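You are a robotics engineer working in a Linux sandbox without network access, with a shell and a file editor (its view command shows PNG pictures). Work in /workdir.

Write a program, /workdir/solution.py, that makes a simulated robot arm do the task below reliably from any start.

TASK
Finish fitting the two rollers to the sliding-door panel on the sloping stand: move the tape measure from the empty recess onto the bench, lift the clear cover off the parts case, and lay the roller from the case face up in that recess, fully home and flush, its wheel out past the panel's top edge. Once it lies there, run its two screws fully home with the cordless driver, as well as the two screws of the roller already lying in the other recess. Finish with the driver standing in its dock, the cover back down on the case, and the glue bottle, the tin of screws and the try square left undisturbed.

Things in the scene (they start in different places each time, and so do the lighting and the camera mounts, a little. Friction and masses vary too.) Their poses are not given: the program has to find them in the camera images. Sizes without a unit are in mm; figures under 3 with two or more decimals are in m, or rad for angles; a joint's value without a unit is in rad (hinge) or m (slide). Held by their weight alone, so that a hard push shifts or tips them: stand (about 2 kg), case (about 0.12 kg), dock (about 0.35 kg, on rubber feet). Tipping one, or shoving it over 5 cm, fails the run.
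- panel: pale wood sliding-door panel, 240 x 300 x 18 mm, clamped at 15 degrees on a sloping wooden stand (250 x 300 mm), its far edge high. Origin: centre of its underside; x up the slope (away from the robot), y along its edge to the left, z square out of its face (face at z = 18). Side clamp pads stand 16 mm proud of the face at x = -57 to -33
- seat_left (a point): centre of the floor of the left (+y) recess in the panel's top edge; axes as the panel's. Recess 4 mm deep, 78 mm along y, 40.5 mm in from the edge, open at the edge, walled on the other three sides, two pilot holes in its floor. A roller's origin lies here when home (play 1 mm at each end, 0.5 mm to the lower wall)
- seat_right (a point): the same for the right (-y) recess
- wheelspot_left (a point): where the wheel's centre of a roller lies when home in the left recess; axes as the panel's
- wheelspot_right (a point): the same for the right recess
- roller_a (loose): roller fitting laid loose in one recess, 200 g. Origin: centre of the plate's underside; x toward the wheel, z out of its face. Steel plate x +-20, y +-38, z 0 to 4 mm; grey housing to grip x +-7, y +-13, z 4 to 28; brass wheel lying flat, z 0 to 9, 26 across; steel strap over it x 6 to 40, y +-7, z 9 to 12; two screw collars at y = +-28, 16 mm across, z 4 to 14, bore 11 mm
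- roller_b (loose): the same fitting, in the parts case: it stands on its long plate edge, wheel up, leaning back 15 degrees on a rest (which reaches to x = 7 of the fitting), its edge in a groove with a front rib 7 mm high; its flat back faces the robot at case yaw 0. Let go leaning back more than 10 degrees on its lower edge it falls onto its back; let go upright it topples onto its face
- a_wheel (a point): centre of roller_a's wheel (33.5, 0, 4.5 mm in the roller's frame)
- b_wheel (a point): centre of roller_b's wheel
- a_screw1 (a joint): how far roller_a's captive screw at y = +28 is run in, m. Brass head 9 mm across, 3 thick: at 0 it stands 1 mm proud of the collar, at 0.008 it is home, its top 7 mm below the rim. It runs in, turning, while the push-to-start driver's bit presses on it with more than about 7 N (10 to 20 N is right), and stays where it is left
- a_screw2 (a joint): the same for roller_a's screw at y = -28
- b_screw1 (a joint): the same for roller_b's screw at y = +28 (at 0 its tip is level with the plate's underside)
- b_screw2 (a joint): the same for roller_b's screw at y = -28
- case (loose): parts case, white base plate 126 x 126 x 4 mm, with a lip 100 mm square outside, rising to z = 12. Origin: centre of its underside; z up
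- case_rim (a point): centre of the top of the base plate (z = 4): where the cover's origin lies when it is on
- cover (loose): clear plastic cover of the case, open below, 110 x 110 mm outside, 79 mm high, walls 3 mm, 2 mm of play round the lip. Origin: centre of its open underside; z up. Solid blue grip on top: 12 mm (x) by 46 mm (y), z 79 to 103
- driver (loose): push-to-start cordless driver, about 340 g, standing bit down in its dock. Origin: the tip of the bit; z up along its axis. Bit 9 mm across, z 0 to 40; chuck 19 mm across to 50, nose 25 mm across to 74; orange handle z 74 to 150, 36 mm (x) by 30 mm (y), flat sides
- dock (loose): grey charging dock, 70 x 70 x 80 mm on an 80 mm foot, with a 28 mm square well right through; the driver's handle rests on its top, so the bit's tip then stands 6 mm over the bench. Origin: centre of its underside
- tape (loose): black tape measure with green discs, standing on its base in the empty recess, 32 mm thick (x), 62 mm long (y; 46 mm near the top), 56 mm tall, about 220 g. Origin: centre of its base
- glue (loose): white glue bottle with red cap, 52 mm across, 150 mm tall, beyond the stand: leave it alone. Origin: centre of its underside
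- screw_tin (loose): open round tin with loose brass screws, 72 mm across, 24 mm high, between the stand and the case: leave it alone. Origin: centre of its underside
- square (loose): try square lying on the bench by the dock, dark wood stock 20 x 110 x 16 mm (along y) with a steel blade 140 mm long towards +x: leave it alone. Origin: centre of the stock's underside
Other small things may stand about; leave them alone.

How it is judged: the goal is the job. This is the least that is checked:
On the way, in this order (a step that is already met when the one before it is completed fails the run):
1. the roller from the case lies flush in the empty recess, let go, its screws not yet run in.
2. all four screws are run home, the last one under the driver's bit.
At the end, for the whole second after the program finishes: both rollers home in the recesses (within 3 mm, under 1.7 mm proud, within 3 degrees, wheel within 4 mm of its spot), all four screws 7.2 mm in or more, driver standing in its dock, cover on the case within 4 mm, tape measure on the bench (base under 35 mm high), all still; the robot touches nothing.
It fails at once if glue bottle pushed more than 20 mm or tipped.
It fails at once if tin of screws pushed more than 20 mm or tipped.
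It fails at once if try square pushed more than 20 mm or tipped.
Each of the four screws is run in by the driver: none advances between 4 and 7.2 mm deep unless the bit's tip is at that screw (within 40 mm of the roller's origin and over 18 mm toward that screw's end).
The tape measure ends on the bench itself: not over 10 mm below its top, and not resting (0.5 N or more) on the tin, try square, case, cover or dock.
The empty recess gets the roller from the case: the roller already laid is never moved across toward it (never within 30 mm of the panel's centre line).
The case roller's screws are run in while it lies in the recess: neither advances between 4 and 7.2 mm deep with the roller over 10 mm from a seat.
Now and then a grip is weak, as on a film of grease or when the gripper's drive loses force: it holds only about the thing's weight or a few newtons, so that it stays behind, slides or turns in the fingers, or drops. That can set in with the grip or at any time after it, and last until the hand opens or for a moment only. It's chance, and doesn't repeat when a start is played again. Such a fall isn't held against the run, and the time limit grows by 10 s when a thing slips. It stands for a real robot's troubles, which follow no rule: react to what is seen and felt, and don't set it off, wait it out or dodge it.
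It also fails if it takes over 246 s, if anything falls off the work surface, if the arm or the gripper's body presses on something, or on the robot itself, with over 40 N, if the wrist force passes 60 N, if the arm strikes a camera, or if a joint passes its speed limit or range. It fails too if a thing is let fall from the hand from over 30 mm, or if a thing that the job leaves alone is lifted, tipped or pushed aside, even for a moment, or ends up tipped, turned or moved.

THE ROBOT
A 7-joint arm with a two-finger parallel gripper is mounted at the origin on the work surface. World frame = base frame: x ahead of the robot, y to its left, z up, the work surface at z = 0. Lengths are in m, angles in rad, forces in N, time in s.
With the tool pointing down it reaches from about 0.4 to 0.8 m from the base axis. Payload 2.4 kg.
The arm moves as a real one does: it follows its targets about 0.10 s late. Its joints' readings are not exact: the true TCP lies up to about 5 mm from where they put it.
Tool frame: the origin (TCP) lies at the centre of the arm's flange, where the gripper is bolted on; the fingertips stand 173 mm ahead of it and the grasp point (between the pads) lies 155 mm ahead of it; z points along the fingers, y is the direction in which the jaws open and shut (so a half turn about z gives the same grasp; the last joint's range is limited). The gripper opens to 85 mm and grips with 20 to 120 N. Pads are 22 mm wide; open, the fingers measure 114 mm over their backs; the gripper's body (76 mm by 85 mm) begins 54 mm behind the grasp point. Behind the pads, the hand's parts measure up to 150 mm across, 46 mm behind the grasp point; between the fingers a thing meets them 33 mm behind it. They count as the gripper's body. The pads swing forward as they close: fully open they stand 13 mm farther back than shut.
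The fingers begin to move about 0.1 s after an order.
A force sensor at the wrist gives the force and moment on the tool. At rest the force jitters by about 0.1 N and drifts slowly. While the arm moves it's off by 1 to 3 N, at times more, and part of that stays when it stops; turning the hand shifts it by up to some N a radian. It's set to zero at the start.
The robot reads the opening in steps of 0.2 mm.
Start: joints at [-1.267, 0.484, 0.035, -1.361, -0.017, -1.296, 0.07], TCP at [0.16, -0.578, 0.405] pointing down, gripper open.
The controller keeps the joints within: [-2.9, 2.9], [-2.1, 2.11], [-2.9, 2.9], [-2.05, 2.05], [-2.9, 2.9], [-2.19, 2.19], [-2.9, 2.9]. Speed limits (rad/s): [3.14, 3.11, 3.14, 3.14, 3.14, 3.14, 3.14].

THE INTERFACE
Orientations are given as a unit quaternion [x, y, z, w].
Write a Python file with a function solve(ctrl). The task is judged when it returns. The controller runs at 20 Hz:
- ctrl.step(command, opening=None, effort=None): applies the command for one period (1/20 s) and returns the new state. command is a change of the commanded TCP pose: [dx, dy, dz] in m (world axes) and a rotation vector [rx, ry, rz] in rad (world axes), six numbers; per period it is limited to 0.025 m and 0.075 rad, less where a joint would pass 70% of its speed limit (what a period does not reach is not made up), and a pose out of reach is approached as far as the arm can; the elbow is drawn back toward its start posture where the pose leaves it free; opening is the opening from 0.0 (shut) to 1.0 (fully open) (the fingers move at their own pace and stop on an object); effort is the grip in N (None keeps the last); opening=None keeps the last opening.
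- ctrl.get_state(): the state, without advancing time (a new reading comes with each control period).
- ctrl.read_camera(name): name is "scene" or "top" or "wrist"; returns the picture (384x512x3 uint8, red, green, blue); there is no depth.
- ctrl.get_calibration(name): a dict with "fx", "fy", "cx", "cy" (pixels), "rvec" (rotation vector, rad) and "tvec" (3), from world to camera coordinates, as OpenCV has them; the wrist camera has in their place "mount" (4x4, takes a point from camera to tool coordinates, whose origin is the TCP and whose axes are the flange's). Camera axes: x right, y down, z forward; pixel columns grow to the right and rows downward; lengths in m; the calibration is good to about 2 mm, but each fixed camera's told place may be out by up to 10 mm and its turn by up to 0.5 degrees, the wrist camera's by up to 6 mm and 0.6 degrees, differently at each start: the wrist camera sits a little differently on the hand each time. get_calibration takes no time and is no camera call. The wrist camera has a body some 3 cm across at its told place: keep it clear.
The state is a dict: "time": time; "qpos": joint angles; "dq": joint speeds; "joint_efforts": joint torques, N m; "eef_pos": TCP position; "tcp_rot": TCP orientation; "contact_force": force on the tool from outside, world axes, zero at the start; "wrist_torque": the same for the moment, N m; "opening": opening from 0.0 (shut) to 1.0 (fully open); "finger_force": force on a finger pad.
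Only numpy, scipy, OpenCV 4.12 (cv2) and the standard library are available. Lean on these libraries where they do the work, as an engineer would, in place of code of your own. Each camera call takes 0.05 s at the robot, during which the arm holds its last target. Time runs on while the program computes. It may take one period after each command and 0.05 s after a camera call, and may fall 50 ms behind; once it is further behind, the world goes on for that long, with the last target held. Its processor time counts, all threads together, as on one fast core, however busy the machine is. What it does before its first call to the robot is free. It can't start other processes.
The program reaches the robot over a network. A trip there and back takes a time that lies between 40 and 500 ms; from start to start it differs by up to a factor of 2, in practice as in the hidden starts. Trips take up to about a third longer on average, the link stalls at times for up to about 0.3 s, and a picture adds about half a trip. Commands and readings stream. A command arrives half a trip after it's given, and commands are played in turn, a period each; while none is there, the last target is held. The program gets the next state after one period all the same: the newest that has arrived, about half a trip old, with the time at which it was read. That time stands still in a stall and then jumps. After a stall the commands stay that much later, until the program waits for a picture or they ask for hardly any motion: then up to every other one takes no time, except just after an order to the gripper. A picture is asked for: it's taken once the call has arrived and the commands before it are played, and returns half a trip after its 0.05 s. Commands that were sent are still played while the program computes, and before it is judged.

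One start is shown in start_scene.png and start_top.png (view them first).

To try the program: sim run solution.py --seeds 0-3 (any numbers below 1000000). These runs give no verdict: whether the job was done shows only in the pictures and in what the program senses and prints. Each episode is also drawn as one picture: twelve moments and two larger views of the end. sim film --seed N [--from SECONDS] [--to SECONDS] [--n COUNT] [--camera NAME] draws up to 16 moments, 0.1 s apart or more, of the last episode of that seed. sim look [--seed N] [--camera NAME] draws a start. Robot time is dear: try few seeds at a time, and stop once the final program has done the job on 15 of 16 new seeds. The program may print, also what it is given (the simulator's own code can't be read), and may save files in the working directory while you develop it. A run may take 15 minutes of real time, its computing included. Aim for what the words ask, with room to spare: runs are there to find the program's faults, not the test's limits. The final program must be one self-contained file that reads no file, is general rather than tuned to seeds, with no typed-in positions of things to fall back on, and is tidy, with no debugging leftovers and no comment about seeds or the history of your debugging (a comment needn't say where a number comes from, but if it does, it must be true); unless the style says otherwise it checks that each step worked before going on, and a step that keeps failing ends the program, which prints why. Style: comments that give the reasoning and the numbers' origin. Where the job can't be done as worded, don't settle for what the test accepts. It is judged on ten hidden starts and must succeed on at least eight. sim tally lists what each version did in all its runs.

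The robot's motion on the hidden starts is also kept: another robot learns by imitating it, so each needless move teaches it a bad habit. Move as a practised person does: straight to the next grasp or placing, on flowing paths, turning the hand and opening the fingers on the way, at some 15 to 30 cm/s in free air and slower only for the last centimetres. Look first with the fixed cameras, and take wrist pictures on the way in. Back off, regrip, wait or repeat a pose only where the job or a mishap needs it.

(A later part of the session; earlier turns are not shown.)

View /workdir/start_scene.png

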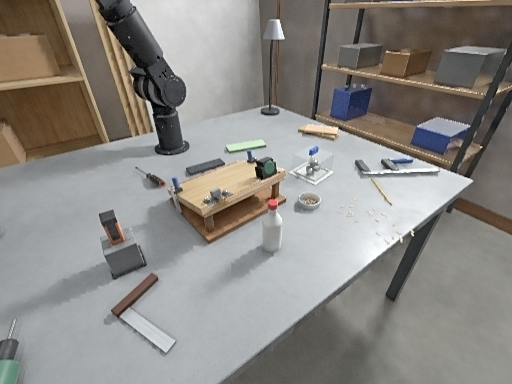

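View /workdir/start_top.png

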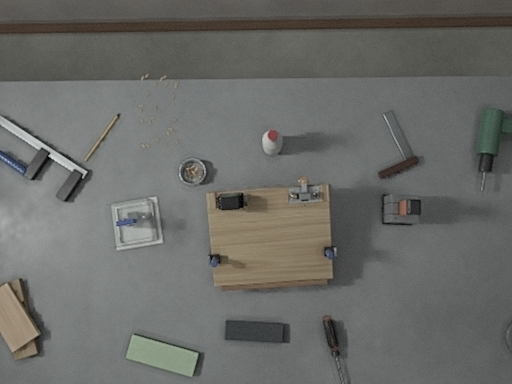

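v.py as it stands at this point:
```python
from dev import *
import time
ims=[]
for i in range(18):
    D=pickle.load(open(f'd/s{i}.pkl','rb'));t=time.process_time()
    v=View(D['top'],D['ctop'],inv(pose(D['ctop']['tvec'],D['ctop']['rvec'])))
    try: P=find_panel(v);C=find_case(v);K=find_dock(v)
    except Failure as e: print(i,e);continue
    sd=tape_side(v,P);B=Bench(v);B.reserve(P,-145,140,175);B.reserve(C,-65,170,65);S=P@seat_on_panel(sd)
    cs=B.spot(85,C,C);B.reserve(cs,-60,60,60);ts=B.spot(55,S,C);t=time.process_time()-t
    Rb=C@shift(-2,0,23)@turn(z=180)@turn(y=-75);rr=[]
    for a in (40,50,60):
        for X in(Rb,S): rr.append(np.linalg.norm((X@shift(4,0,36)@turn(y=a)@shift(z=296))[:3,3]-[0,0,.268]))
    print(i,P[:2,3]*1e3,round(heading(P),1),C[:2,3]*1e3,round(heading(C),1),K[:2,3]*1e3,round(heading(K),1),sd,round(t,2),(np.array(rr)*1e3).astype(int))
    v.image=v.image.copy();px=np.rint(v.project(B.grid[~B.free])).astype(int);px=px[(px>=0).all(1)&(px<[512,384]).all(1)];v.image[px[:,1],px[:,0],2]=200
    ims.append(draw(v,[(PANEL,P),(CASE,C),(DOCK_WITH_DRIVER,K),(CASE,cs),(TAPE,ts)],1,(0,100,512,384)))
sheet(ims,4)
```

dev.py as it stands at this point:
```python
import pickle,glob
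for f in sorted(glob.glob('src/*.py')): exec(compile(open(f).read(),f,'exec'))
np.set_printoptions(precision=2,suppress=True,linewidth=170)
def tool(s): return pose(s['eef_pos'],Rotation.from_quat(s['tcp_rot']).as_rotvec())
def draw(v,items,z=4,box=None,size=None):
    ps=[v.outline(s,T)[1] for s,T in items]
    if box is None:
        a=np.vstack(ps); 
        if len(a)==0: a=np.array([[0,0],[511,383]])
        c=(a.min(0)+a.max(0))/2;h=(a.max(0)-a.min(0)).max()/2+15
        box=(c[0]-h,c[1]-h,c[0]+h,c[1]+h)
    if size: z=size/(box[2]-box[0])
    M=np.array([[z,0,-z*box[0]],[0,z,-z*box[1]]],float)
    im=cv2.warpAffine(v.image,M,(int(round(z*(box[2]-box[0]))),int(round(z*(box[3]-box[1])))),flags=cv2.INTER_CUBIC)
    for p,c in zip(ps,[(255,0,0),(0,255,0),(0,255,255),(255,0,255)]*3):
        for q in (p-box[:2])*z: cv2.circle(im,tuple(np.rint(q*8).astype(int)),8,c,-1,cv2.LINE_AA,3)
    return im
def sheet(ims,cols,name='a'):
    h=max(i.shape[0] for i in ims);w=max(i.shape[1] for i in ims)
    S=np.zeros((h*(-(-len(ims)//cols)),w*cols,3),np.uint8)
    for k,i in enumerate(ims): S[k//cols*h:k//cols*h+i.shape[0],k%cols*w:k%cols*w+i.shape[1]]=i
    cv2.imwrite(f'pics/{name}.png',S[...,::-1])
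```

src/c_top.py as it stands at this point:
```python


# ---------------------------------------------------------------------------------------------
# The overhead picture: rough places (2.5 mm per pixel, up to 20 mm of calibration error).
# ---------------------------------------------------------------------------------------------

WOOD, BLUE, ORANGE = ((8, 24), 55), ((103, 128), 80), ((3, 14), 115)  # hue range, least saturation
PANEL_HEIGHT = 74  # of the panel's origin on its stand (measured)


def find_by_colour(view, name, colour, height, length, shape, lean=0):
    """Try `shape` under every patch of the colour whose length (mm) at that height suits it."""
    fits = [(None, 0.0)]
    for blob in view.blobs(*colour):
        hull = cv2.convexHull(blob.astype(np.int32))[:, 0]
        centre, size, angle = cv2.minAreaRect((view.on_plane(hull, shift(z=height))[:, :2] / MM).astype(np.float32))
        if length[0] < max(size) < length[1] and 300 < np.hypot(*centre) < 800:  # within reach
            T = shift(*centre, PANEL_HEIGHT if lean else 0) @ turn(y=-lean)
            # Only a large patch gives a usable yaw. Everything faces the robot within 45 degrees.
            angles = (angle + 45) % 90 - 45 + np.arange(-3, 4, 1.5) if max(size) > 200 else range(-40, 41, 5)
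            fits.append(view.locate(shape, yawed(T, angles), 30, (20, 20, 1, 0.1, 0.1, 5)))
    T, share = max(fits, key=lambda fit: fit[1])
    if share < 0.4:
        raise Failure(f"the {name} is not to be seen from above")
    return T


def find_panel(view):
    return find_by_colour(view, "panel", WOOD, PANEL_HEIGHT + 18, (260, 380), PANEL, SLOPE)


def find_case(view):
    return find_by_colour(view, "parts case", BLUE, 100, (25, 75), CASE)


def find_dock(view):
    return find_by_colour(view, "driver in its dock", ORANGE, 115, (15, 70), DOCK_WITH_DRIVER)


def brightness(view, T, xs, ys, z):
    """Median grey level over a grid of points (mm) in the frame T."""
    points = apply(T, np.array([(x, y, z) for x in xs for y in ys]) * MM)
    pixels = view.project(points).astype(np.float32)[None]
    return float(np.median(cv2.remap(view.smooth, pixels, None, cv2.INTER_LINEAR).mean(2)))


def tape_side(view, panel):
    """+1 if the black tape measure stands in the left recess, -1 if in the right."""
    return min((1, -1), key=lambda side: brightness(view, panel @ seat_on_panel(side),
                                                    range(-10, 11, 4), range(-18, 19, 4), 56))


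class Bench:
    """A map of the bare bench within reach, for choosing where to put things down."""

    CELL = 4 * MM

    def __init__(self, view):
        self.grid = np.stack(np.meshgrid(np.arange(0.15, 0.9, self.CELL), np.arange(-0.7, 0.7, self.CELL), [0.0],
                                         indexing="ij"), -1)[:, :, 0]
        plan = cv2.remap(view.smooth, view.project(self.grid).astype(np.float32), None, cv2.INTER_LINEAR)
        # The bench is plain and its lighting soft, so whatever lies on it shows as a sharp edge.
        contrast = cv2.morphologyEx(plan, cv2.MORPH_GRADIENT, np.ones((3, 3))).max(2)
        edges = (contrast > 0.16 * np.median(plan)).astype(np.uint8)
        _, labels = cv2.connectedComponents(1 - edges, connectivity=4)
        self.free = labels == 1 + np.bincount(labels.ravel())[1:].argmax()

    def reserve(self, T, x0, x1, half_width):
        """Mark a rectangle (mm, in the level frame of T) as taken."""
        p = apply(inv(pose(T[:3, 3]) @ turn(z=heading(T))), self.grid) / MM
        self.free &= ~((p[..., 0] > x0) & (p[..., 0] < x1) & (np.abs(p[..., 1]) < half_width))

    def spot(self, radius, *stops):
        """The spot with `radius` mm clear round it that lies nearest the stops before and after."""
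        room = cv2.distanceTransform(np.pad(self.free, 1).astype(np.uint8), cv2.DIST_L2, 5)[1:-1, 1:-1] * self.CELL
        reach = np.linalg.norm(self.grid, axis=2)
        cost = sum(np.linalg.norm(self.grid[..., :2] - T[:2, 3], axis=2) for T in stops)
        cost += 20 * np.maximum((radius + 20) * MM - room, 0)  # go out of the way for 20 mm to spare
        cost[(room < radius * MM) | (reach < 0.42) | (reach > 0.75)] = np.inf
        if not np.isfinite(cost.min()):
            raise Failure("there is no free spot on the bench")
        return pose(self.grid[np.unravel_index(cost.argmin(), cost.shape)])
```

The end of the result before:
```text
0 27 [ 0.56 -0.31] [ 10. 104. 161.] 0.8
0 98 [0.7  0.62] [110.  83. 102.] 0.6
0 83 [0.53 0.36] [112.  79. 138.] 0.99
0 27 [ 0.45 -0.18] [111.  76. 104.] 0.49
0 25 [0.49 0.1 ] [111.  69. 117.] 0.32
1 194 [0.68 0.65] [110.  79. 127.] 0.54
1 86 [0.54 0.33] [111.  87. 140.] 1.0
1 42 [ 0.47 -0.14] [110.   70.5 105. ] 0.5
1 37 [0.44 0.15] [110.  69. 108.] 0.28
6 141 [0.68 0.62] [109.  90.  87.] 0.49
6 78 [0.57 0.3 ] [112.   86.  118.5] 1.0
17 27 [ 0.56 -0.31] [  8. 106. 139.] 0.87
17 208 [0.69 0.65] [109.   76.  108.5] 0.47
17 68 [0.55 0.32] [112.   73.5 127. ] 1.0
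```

```bash
cd /workdir; export OPENBLAS_NUM_THREADS=1; python3 - <<'E'
s=open('src/c_top.py').read()
s=s.replace("((103, 128), 80), ((3, 14), 115)","((103, 128), 50), ((0, 14), 80)").replace("((8, 24), 55)","((8, 26), 45)")
s=s.replace("0.1, 0.1, 5)))\n","0.1, 0.1, 5)))\n            if fits[-1][1] > 0.78:  # other things of the same colour show about half the edges\n                break\n").replace("share < 0.4:","share < 0.55:")
open('src/c_top.py','w').write(s)
E
python3 v.py
```

View /workdir/pics/a.png

```text
0 [529.37 -44.93] -6.9 [528.75 359.99] 6.2 [ 556.35 -323.9 ] 3.9 1 0.28 [823 766 782 805 739 839]
1 [511.08  11.43] 6.2 [545.81 338.44] -5.7 [ 553.98 -317.65] 15.3 -1 0.33 [811 749 773 788 733 822]
2 [513.58 -43.21] -5.5 [539.23 334.48] -2.3 [ 582.22 -311.2 ] -5.7 -1 0.41 [809 747 770 787 728 821]
3 [496.42 -55.25] 1.3 [552.11 325.18] 6.9 [ 601.08 -352.04] 14.2 -1 0.29 [829 740 787 778 743 812]
4 [532.95 -28.76] -6.3 [544.93 331.03] 13.5 [ 588.08 -320.86] -0.7 1 0.29 [831 769 789 808 743 842]
5 [531.92 -10.52] -3.4 [535.87 331.22] 11.1 [ 556.83 -309.39] 4.7 -1 0.29 [821 761 779 801 734 836]
6 [515.64 -45.63] -1.4 [566.84 302.  ] 9.6 [ 551.16 -354.87] 9.3 -1 0.42 [835 754 793 793 747 827]
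7 [521.51  -8.71] -3.5 [534.93 317.53] 0.4 [ 554.21 -328.47] -14.5 1 0.34 [802 756 762 795 719 830]
8 [508.17  -4.77] 3.7 [537.8  312.54] 8.8 [ 552.4  -345.34] -15.8 1 0.53 [813 736 771 775 725 810]
9 [546.28 -40.81] 3.7 [535.84 310.13] 13.6 [ 597.31 -301.58] 12.0 1 0.58 [814 769 771 809 725 844]
10 [539.18 -49.59] -5.3 [541.65 341.27] 9.1 [ 590.06 -341.49] 0.8 1 0.35 [829 773 787 813 743 847]
11 [487.53 -32.74] -6.4 [539.09 344.27] -10.3 [ 546.56 -331.83] -5.2 1 0.27 [799 725 763 763 724 797]
12 [506.59   4.36] -4.7 [555.53 317.82] -2.7 [ 595.94 -302.31] -15.1 1 0.37 [817 744 777 783 735 817]
13 [543.04  -3.03] -3.3 [577.75 317.3 ] 9.2 [ 595.71 -301.24] 7.3 -1 0.27 [851 772 809 811 764 846]
14 [531.79 -32.55] 5.3 [519.69 352.27] -2.5 [ 593.56 -321.77] 5.9 -1 0.27 [798 773 760 812 719 846]
15 [527.22  -7.5 ] -6.2 [570.39 343.68] -13.8 [ 595.72 -330.02] 9.0 1 0.36 [821 765 785 804 748 838]
16 [515.76 -43.62] -2.2 [556.91 306.62] 13.0 [ 554.49 -337.65] -12.6 1 0.39 [831 747 788 786 742 821]
17 [523.59 -44.7 ] -1.9 [546.02 319.09] 9.5 [ 560.22 -318.86] 14.3 1 0.29 [824 754 781 794 736 828]
```

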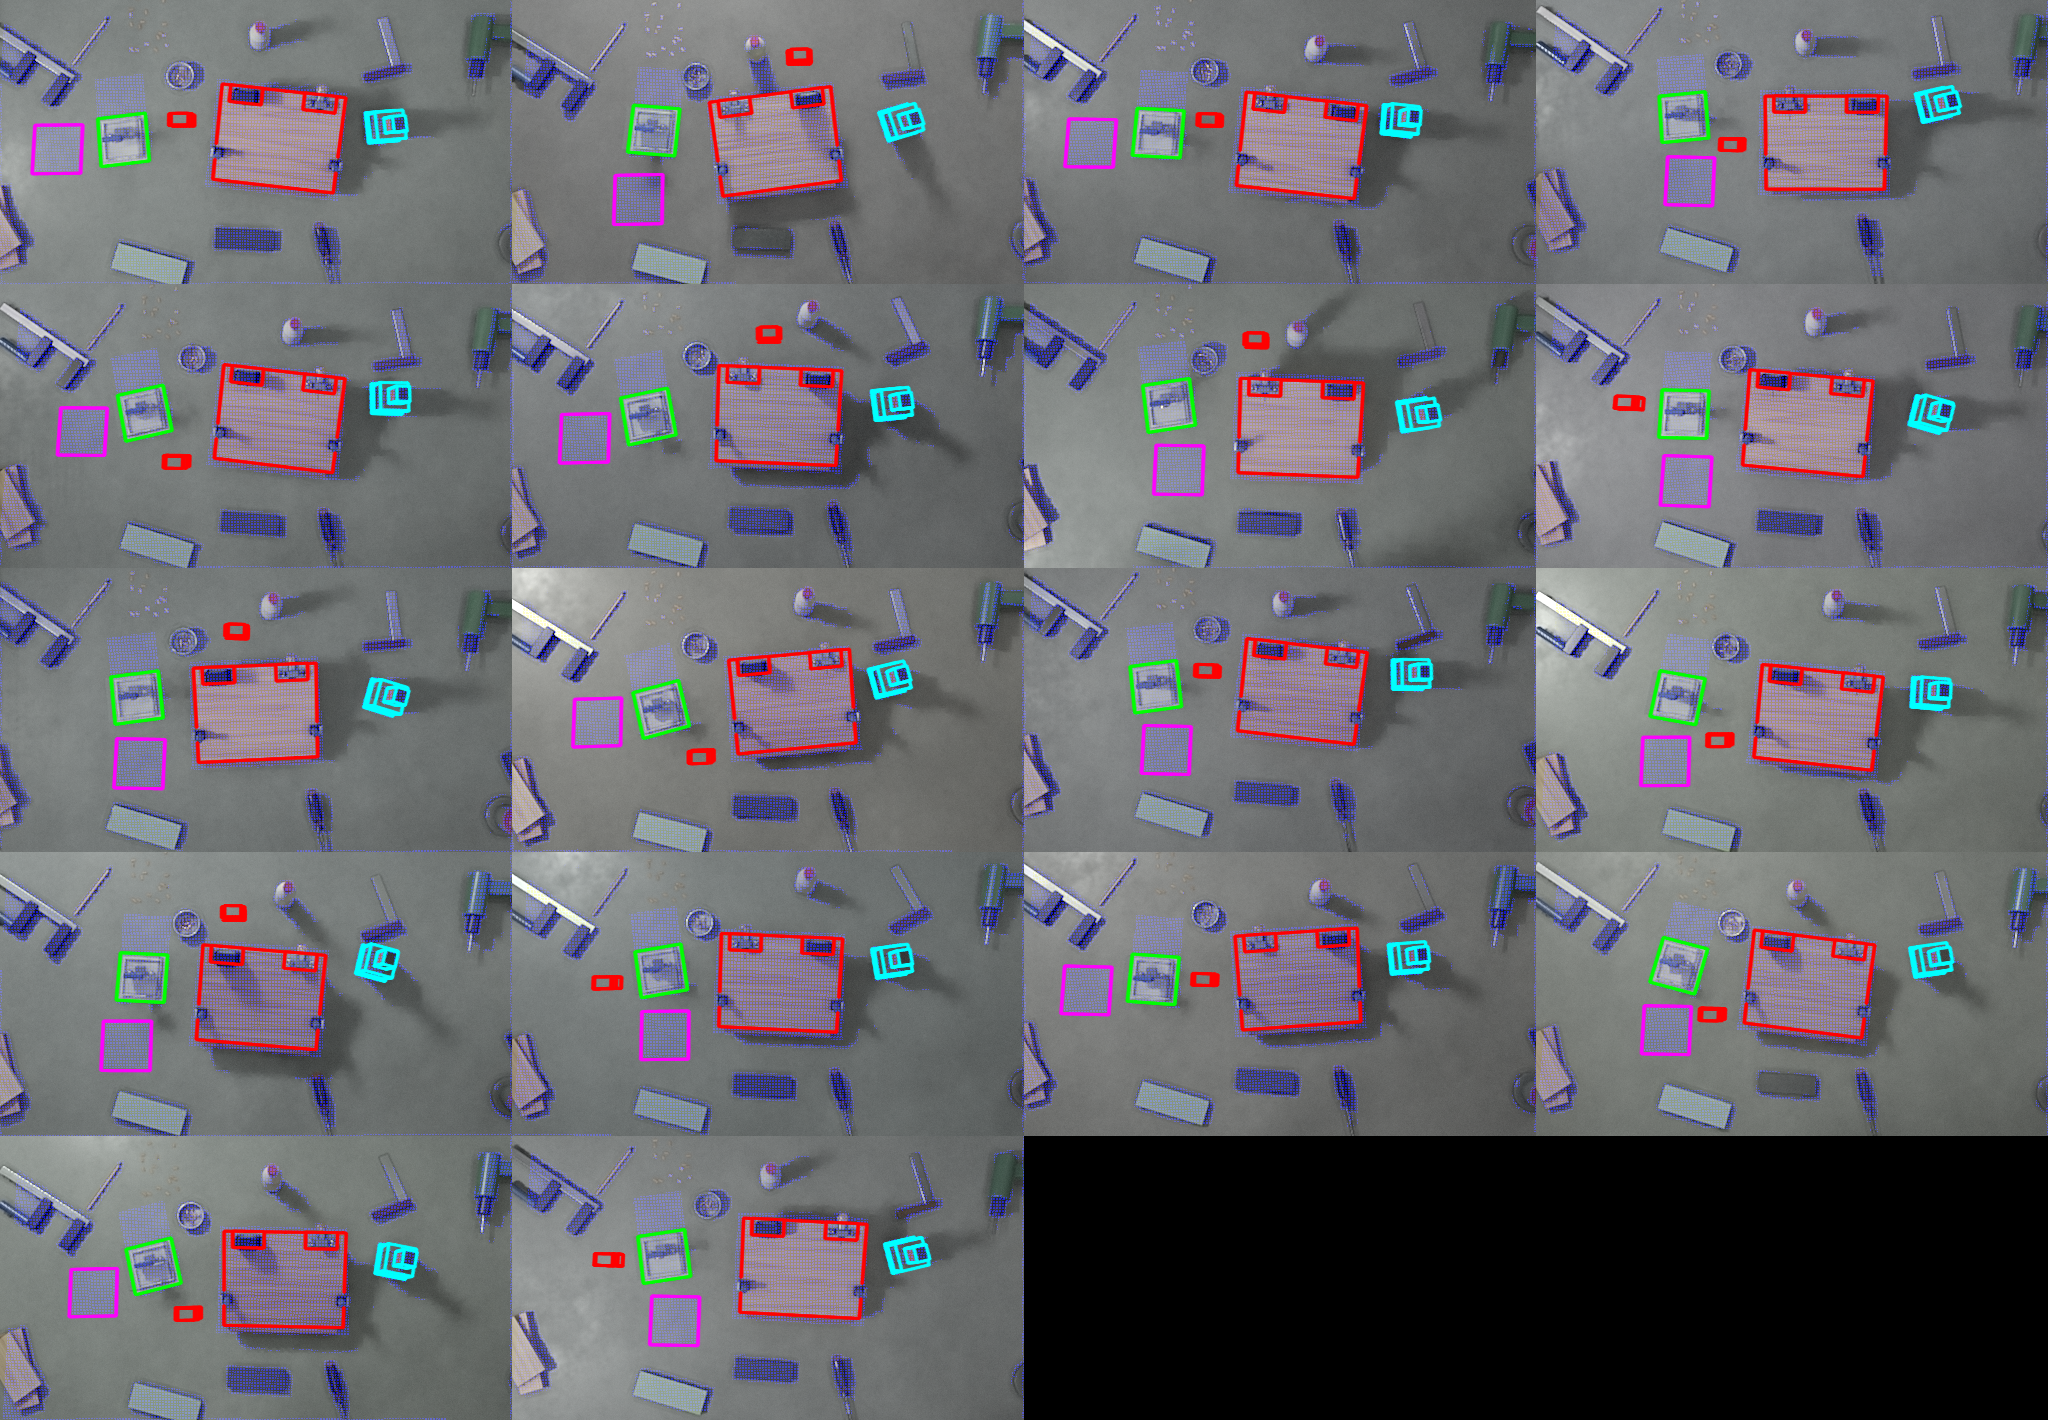

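```bash
cd /workdir; export OPENBLAS_NUM_THREADS=1; sed -i 's/contrast > 0.16/contrast > 0.14/' src/c_top.py; sed -i '/import BSpline/d' src/a_fit.py
cat > src/d_arm.py <<'E'


# ---------------------------------------------------------------------------------------------
# The arm. A "hand" pose has the tool's axes and its origin at the grasp point between the pads.
# ---------------------------------------------------------------------------------------------

PERIOD = 0.05
FLANGE_TO_HAND = shift(z=155)
FULL_GAP = 85  # mm
SPEED, TURN_RATE = 0.28, 1.2  # m/s and rad/s: under the controller's caps, which would clip a step
ACCELERATION = 0.6  # m/s^2: mild, as the arm overshoots by over 1 mm after a hard stop
DOWN = turn(x=180)  # a hand pointing down a thing's z axis, the camera on its +x side


class Slip(Exception):
    """The thing in the hand has been lost."""


def raised(T, mm):
    return shift(z=mm) @ T


def at_height(T, mm):
    return raised(T, mm - T[2, 3] / MM)


def path_point(T):
    """A hand pose as position, tilt from the vertical and yaw, for interpolating paths.

    The last joint is at mid-range with the camera facing away from the base, so yaw is unwrapped
    about that direction and no path turns through the joint's stops.
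    """
    axis = np.cross(UP, -T[:3, 2])
    tilt = axis / (np.linalg.norm(axis) + 1e-12) * np.arctan2(np.linalg.norm(axis), -T[2, 2])
    level = pose(rotvec=-tilt) @ T
    bearing = np.arctan2(T[1, 3], T[0, 3])
    yaw = bearing + (np.arctan2(level[1, 0], level[0, 0]) - bearing + np.pi) % (2 * np.pi) - np.pi
    return np.r_[T[:3, 3], tilt[:2], yaw]


def plan_path(waypoints, blend, speed, end_speed):
    """Hand poses, one per period, along the waypoints with corners rounded over up to `blend` m."""
    corners = np.array([path_point(T) for T in waypoints])
    points = [corners[0]]
    t = np.linspace(0, 1, 25)[1:, None]
    for i in range(1, len(corners) - 1):
        # The first and last legs stay straight for at least 40% of their length.
        enter, leave = (corners[i] + (corners[j] - corners[i]) * min(
            0.6 if j in (0, len(corners) - 1) else 0.5,
            blend / (np.linalg.norm((corners[j] - corners[i])[:3]) + 1e-9)) for j in (i - 1, i + 1))
        points += list(points[-1] + t * (enter - points[-1]))
        points += list((1 - t) ** 2 * enter + 2 * t * (1 - t) * corners[i] + t ** 2 * leave)
    points = np.array(points + list(points[-1] + t * (corners[-1] - points[-1])))
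    # Turning counts as distance, so that one speed profile limits both.
    steps = np.diff(points, axis=0) * np.repeat([1, SPEED / TURN_RATE], 3)
    length = np.maximum(np.linalg.norm(steps[:, :3], axis=1), np.linalg.norm(steps[:, 3:], axis=1))
    moving = length > 1e-8
    if not moving.any():
        return [waypoints[-1]]
    points, steps, length = points[np.r_[True, moving]], steps[moving], length[moving]
    bend = np.linalg.norm(np.diff(steps / length[:, None], axis=0), axis=1) * 2 / (length[1:] + length[:-1])
    v = np.r_[0, np.minimum(speed, np.sqrt(2 * ACCELERATION / (bend + 1e-9))), end_speed]
    for i in range(len(length)):
        v[i + 1] = min(v[i + 1], np.sqrt(v[i] ** 2 + 2 * ACCELERATION * length[i]))
    for i in reversed(range(len(length))):
        v[i] = min(v[i], np.sqrt(v[i + 1] ** 2 + 2 * ACCELERATION * length[i]))
    times = np.r_[0, np.cumsum(2 * length / (v[1:] + v[:-1]))]
    ticks = np.linspace(0, times[-1], int(np.ceil(times[-1] / PERIOD)) + 1)
    if not end_speed:
        ticks = np.r_[ticks, times[-1]]
    samples = np.column_stack([np.interp(ticks, times, column) for column in points.T])
    samples = gaussian_filter1d(samples, 1, axis=0, mode="nearest")  # takes the jerk out
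    return [pose(p[:3], (*p[3:5], 0)) @ turn(z=p[5] / DEG) @ DOWN for p in samples[:-1]] + [waypoints[-1]]


class Arm:
    """Motion, touch, gripper and cameras."""

    def __init__(self, ctrl):
        self.ctrl = ctrl
        self.state = ctrl.get_state()
        self.target = self.hand
        self.fresh = True  # False while the link stalls and the readings stand still
        self.held_gap = None  # the jaws' gap on the thing they hold
        self.calibration = {name: ctrl.get_calibration(name) for name in ("top", "scene", "wrist")}
        self.mount = np.array(self.calibration["wrist"]["mount"])

    @property
    def hand(self):
        return pose(self.state["eef_pos"], Rotation.from_quat(self.state["tcp_rot"]).as_rotvec()) @ FLANGE_TO_HAND

    @property
    def force(self):
        return np.array(self.state["contact_force"])

    @property
    def gap(self):
        return self.state["opening"] * FULL_GAP

    def step(self, target=None, gap=None, effort=None):
        target = self.target if target is None else target
        before, after = (T @ inv(FLANGE_TO_HAND) for T in (self.target, target))
        state = self.ctrl.step(np.r_[after[:3, 3] - before[:3, 3], rotation_between(before, after)],
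                               None if gap is None else gap / FULL_GAP, effort)
        self.fresh = state["time"] > self.state["time"]
        self.state, self.target = state, target
        if self.held_gap and self.gap < self.held_gap - 5:
            self.held_gap = None
            raise Slip("it slipped out of the fingers")

    def move(self, *waypoints, gap=None, blend=80, speed=SPEED, end_speed=0.0):
        """Flow through the waypoints; the fingers go to `gap` once half the way is done."""
        path = plan_path([self.target, *waypoints], blend * MM, speed, end_speed)
        for i, T in enumerate(path):
            self.step(T, gap if i == len(path) // 2 else None)

    def settle(self, drift=0.15):
        """Hold until the hand, which trails its targets, moves under `drift` mm per period."""
        for _ in range(20):
            before = self.hand
            self.step()
            if self.fresh and np.linalg.norm(offset(before, self.hand)[0]) < drift \
                    and np.linalg.norm(offset(self.target, self.hand)[0]) < 2:
                return
        self.target = self.hand  # the controller cut a step short: count on from where the hand is

    def feel(self, direction, distance, force=3.0, speed=12.0):
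        """Creep up to `distance` mm at `speed` mm/s until something pushes back; True if it did."""
        readings = [self.force @ direction]
        for _ in range(int(np.ceil(distance / (speed * PERIOD)))):
            self.step(pose(direction * speed * PERIOD * MM) @ self.target)
            while not self.fresh:
                self.step()
            readings.append(self.force @ direction)
            # The sensor's zero wanders with the arm's motion, so only a recent rise counts.
            if np.median(readings[-8:-1]) - readings[-1] > force:
                self.step(pose(direction * ((self.hand - self.target)[:3, 3] @ direction)) @ self.target)
                return True
        return False

    def grip(self, width, effort):
        """Close on a thing `width` mm thick, and check by the gap that it is between the pads."""
        self.step(gap=0, effort=effort)
        gaps = [self.gap]
        while len(gaps) < 30 and (len(gaps) < 4 or np.ptp(gaps[-3:]) > 0.3 or gaps[-1] > gaps[0] - 1):
            self.step()
            if self.fresh:
                gaps.append(self.gap)
        if abs(self.gap - width) > 4:
            raise Slip(f"the jaws closed to {self.gap:.0f} mm instead of {width} mm")
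        self.held_gap = self.gap

    def release(self, gap):
        self.held_gap = None
        clear = min(gap - 1, self.gap + 5)
        self.step(gap=gap)
        for _ in range(30):
            if self.gap > clear:
                return
            self.step()
        raise Failure("the fingers do not open")

    def fixed_view(self, name):
        calibration = self.calibration[name]
        return View(self.ctrl.read_camera(name), calibration, inv(pose(calibration["tvec"], calibration["rvec"])))

    def look(self, drift=0.5):
        """A wrist picture, taken once the hand is still enough for its pose to be known."""
        self.settle(drift)
        image = self.ctrl.read_camera("wrist")
        self.state = self.ctrl.get_state()
        flange = self.hand @ inv(FLANGE_TO_HAND)
        return View(image, self.calibration["wrist"], flange @ self.mount, [(hand_bulk(self.gap), flange)])

    def calibrate_camera(self):
        """Correct the wrist camera's told mount (up to 6 mm out) from its view of the open hand."""
        view = View(self.ctrl.read_camera("wrist"), self.calibration["wrist"], self.mount)
        guesses = [shift(z=HAND_Z + z) for z in range(-6, 7, 2)]
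        seen, share = view.locate(OPEN_HAND, guesses, 9, (4, 4, 4, 0.5, 0.5, 0.5), keep=3)
        if share < 0.6:
            raise Failure("the wrist camera does not show the open fingers")
        self.mount = shift(z=HAND_Z) @ inv(seen) @ self.mount
E
cat > src/e_job.py <<'E'

TAPE_GRASP = shift(z=38) @ turn(z=90) @ DOWN
COVER_GRASP = shift(z=101) @ turn(z=90) @ DOWN
ROLLER_GRASP = shift(5, 0, 36) @ turn(y=49) @ DOWN
DRIVER_GRASP = shift(z=126) @ DOWN
ROLLER_IN_CASE = shift(-2, 0, 23.3) @ turn(z=180) @ turn(y=SLOPE - 90)
ON_BENCH = (20, 20, 3, 0.3, 0.3, 5)

def solve(ctrl):
    arm = Arm(ctrl)
    top = arm.fixed_view("top"); arm.calibrate_camera()
    panel, case, dock = find_panel(top), find_case(top), find_dock(top)
    side = tape_side(top, panel)
    bench = Bench(top); bench.reserve(panel, -145, 400, 175); bench.reserve(case, -65, 250, 65)
    seat = panel @ seat_on_panel(side)
    ts = bench.spot(55, seat, case); bench.reserve(ts, -25, 25, 40); cs = bench.spot(85, case, case) @ turn(z=heading(case))
    h = seat @ shift(z=75) @ TAPE_GRASP
    arm.move(at_height(h, 270), h, gap=55, blend=200)
    v = arm.look()
    v.blockers.append((TAPE, seat))
    panel, q = v.locate(PANEL, yawed(panel, (0, -1, 1)), 25, ON_BENCH, keep=2); v.blockers.pop()
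    seat = panel @ seat_on_panel(side)
    tape, q = v.locate(TAPE, [seat], 8, (3, 5, .5, .3, .3, 3), axes=seat)
    arm.move(tape @ shift(z=45) @ TAPE_GRASP, tape @ TAPE_GRASP); arm.grip(32, 50)
    h = ts @ TAPE_GRASP
    arm.move(tape @ shift(z=70) @ TAPE_GRASP, at_height(h, 220), raised(h, 6), end_speed=.012); print(arm.feel(-UP, 14), offset(h, arm.hand)); arm.release(48)
    h = case @ shift(z=4) @ COVER_GRASP
    arm.move(at_height(arm.target, 165), raised(h, 55), gap=36)
    v = arm.look()
    case, q = v.locate(CASE, yawed(case, (0, -2, 2)), 25, ON_BENCH, keep=2)
    cover, q = v.locate(COVER_GRIP, [case @ shift(z=4)], 5, (2, 2, .5, .3, .3, 2))
    arm.move(raised(cover @ COVER_GRASP, 30), cover @ COVER_GRASP); arm.grip(12, 50)
    h = cs @ COVER_GRASP
    arm.move(raised(arm.target, 100), raised(h, 105), raised(h, 7), blend=35, end_speed=.012); print(arm.feel(-UP, 14), offset(h, arm.hand)); arm.release(36)
    rb = case @ ROLLER_IN_CASE
    h = raised(rb @ ROLLER_GRASP, 60)
    arm.move(at_height(arm.target, 160), at_height(h, 150), h, gap=38)
    v = arm.look()
    case, q = v.locate(CASE, [case], 8, ON_BENCH)
    rb, q = v.locate(ROLLER, [case @ ROLLER_IN_CASE], 15, (5, 5, 1, .5, 1, 2), axes=case); print('rb', offset(case, rb), q)
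    arm.move(raised(rb @ ROLLER_GRASP, 30), rb @ ROLLER_GRASP); arm.grip(26, 90)
    arm.look()
    h = seat @ shift(3, 0, 16) @ ROLLER_GRASP
    arm.move(rb @ shift(40) @ ROLLER_GRASP, at_height(case @ turn(z=150) @ DOWN, 200), raised(h, 45), h)
    v = arm.look(.15)
    rb, q = v.locate(ROLLER, [arm.hand @ inv(ROLLER_GRASP)], 4, (2, 1, 2, 1, 3, 1), axes=seat); print('held', offset(arm.hand @ inv(ROLLER_GRASP), rb), q)
    grasp = inv(rb) @ arm.hand
    v.blockers.append((ROLLER, rb))
    p, q = v.locate(PANEL, [panel], 6, (5, 5, 3, .3, .3, 1)); print('panel', offset(panel, p), q)
    seat = p @ seat_on_panel(side)
    arm.move(seat @ shift(2, 0, 7) @ grasp); arm.look(.15)
    print(arm.feel(-seat[:3, 2], 11, speed=8), offset(seat, arm.hand @ inv(grasp)))
    print(arm.feel(-seat[:3, 0], 5, speed=6), offset(seat, arm.hand @ inv(grasp)))
    arm.look(.15)
    arm.release(38)
    arm.move(raised(arm.target, 40)); arm.look()
    h = dock @ shift(z=6) @ DRIVER_GRASP
    arm.move(at_height(arm.target, 230), raised(h, 80), gap=52)
    v = arm.look()
    dock, q = v.locate(DOCK_WITH_DRIVER, yawed(dock, (0, -3, 3)), 25, ON_BENCH, keep=2)
    v.blockers.append((DOCK, dock))
    drv, q = v.locate(DRIVER, yawed(dock @ shift(z=6), (0, -4, 4)), 3, (2, 2, .3, .3, .3, 5)); print('drv', offset(dock, drv), q)
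    arm.move(raised(drv @ DRIVER_GRASP, 50), drv @ DRIVER_GRASP); arm.grip(30, 100)
    ra = p @ seat_on_panel(-1)
    h = ra @ shift(0, -28, 40) @ DRIVER_GRASP
    arm.move(raised(arm.target, 185), raised(h, 35), h)
    v = arm.look(.15)
    arm.move(ra @ shift(0, -28, 22) @ DRIVER_GRASP); arm.look(.15)
    arm.move(ra @ shift(0, -28, 40) @ DRIVER_GRASP, ra @ shift(0, 28, 40) @ DRIVER_GRASP, ra @ shift(0, 28, 30) @ DRIVER_GRASP); arm.look(.15)
E
cat > wrap.txt <<'E'

import pickle as _pk, traceback as _tb, sys as _sys
_solve=solve
class _W:
    def __init__(s,c): s.c=c;s.L=[];s.I=[];s.F=[]
    def get_state(s): return s.c.get_state()
    def get_calibration(s,n): return s.c.get_calibration(n)
    def step(s,cmd,opening=None,effort=None):
        st=s.c.step(cmd,opening,effort);f=_sys._getframe(2);s.L.append((np.array(cmd),opening,st,f.f_code.co_name+'<'+f.f_back.f_code.co_name));return st
    def read_camera(s,n):
        im=s.c.read_camera(n);s.I.append((n,im,s.c.get_state()));return im
def solve(ctrl):
    w=_W(ctrl);_loc=View.locate
    def loc(v,shape,guesses,*a,**k):
        r=_loc(v,shape,guesses,*a,**k);nm=lambda sh:([n for n,x in globals().items() if x is sh]+[None])[0]
        w.F.append(dict(i=[j for j,x in enumerate(w.I) if x[1] is v.image][0],cam=v.camera.copy(),shape=nm(shape),guesses=guesses,a=a,k=k,T=r[0],q=r[1],bl=[(nm(s),T) for s,T in v.blockers]));return r
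    View.locate=loc
    try: _solve(w)
    except Exception: print(_tb.format_exc()[-900:])
    finally:
        View.locate=_loc
        cal={n:ctrl.get_calibration(n) for n in('top','scene','wrist')};tag='%d'%(abs(cal['top']['tvec'][0])*1e7)
        _pk.dump(dict(L=w.L,I=w.I,F=w.F,cal=cal),open('d/t_%s.pkl'%tag,'wb'));print('TAG',tag)
E
cat > run.sh <<'E'
cd /workdir; cat src/*.py > solution.py; cat solution.py ${2:-/dev/null} wrap.txt > trial.py; sim run trial.py --seeds $1 > o.txt
awk '/^seed [0-9]+:/{s=$2;sub(":","",s)} /TAG/{print "mv d/t_"$2".pkl d/r"s".pkl"}' o.txt | sh; grep -v -E "TAG|printed:" o.txt | sed 's/(forces smoothed.*limit)//'
E
cat >> dev.py <<'E'
def load(s): return pickle.load(open(f'd/r{s}.pkl','rb'))
def fview(D,f):
    n,im,st=D['I'][f['i']];return View(im,D['cal'][n],f['cam'],[(globals()[s] if s else hand_bulk(st['opening']*85),T) for s,T in f['bl']])
def trace(D,t0,t1,ax=np.eye(4),every=1):
    p=D['L'][0][2]['eef_pos']*0+D['I'][0][2]['eef_pos'];p0=None
    for k,(cmd,o,s,who) in enumerate(D['L']):
        p=p+cmd[:3]
        if t0<=s['time']<=t1 and k%every==0:
            p0=s['eef_pos'] if p0 is None else p0;R=ax[:3,:3]
            print('%.2f'%s['time'],who[:12],'cmd',((p-p0)@R*1e3).round(1),'pos',((s['eef_pos']-p0)@R*1e3).round(2),'F',(s['contact_force']@R).round(1),'g %.1f %.0f'%(s['opening']*85,s['finger_force']))
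def phases(D):
    w=None
    for l in D['L']:
        if l[3]!=w: w=l[3];print('%.1f'%l[2]['time'],w,end='; ')
    print()
def show(D,idx,cols=3,size=600,full=False):
    ims=[]
    for i in idx:
        fs=[f for f in D['F'] if f['i']==i]
        if fs: ims.append(draw(fview(D,fs[0]),[(globals()[f['shape']],f['T']) for f in fs],size=size,box=(0,0,512,384) if full else None))
        else: ims.append(cv2.resize(D['I'][i][1],(size,size*3//4),interpolation=cv2.INTER_CUBIC))
    sheet(ims,cols)
E
time sh run.sh 0; python3 -c "
from dev import *
D=load(0);phases(D);print([(f['i'],f['shape'],round(f['q'],2)) for f in D['F']]);show(D,range(2,len(D['I'])),3,680,True)"
```

View /workdir/pics/a.png

```text
seed 0: ran (35.79 s, 0.09 s of it while the program computed)
  peaks : {'wrist_N': 14.84, 'joint_speed': 0.4}
    True (array([-0.13465875, -0.14498023, -3.03626697]), array([-0.02602364, -0.02609796, -0.01581546]))
    True (array([ 0.22152078,  0.2348204 , -3.92790506]), array([-0.07415182,  0.03814668,  0.00751844]))
    rb (array([ 1.13847389, -0.26677603, 22.88124447]), array([109.79092589,  -0.76755279, 141.63914322])) 0.5750577367205543
    held (array([-0.83570199, -0.38145007, -0.41391251]), array([0.2203649 , 0.34922256, 0.38307357])) 0.6458333333333334
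    panel (array([1.30707553, 0.89006583, 0.96668868]), array([-0.11119113,  0.1512484 , -0.30481686])) 0.8067632850241546
    True (array([ 1.78567872, -0.13672667,  4.83106609]), array([0.00646291, 0.06657495, 0.02896766]))
    False (array([-2.29944848, -0.03568808,  5.0282246 ]), array([-0.00539205, -0.008465  ,  0.00250243]))
    drv (array([-0.82316973, -0.56263608,  5.95571239]), array([-0.205277  , -0.00462935,  2.90615131])) 0.58
seed 0 drawn, picture: /workdir/pics/film_20_0.png
1 run
0.4 move<solve; 3.9 settle<look; 4.2 move<solve; 5.0 grip<solve; 5.5 move<solve; 7.3 feel<solve; 7.8 release<solve; 8.0 move<solve; 9.5 settle<look; 9.8 move<solve; 10.5 grip<solve; 11.0 move<solve; 12.9 feel<solve; 13.4 release<solve; 13.6 move<solve; 16.0 settle<look; 16.2 move<solve; 17.0 grip<solve; 17.5 settle<look; 17.7 move<solve; 21.5 settle<look; 22.1 move<solve; 22.4 settle<look; 22.9 feel<solve; 24.2 settle<look; 24.5 release<solve; 24.8 move<solve; 25.4 settle<look; 25.6 move<solve; 27.6 settle<look; 28.2 move<solve; 29.0 grip<solve; 29.7 move<solve; 31.5 settle<look; 32.3 move<solve; 32.8 settle<look; 33.1 move<solve; 34.0 settle<look; 
[(1, 'OPEN_HAND', 1.0), (0, 'PANEL', 0.89), (0, 'CASE', 1.0), (0, 'DOCK_WITH_DRIVER', 0.76), (0, 'DOCK_WITH_DRIVER', 0.34), (2, 'PANEL', 0.82), (2, 'TAPE', 0.64), (3, 'CASE', 0.96), (3, 'COVER_GRIP', 0.57), (4, 'CASE', 1.0), (4, 'ROLLER', 0.58), (6, 'ROLLER', 0.65), (6, 'PANEL', 0.81), (10, 'DOCK_WITH_DRIVER', 0.76), (10, 'DRIVER', 0.58)]

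real	2m31.229s
user	0m0.087s
sys	0m0.073s
```

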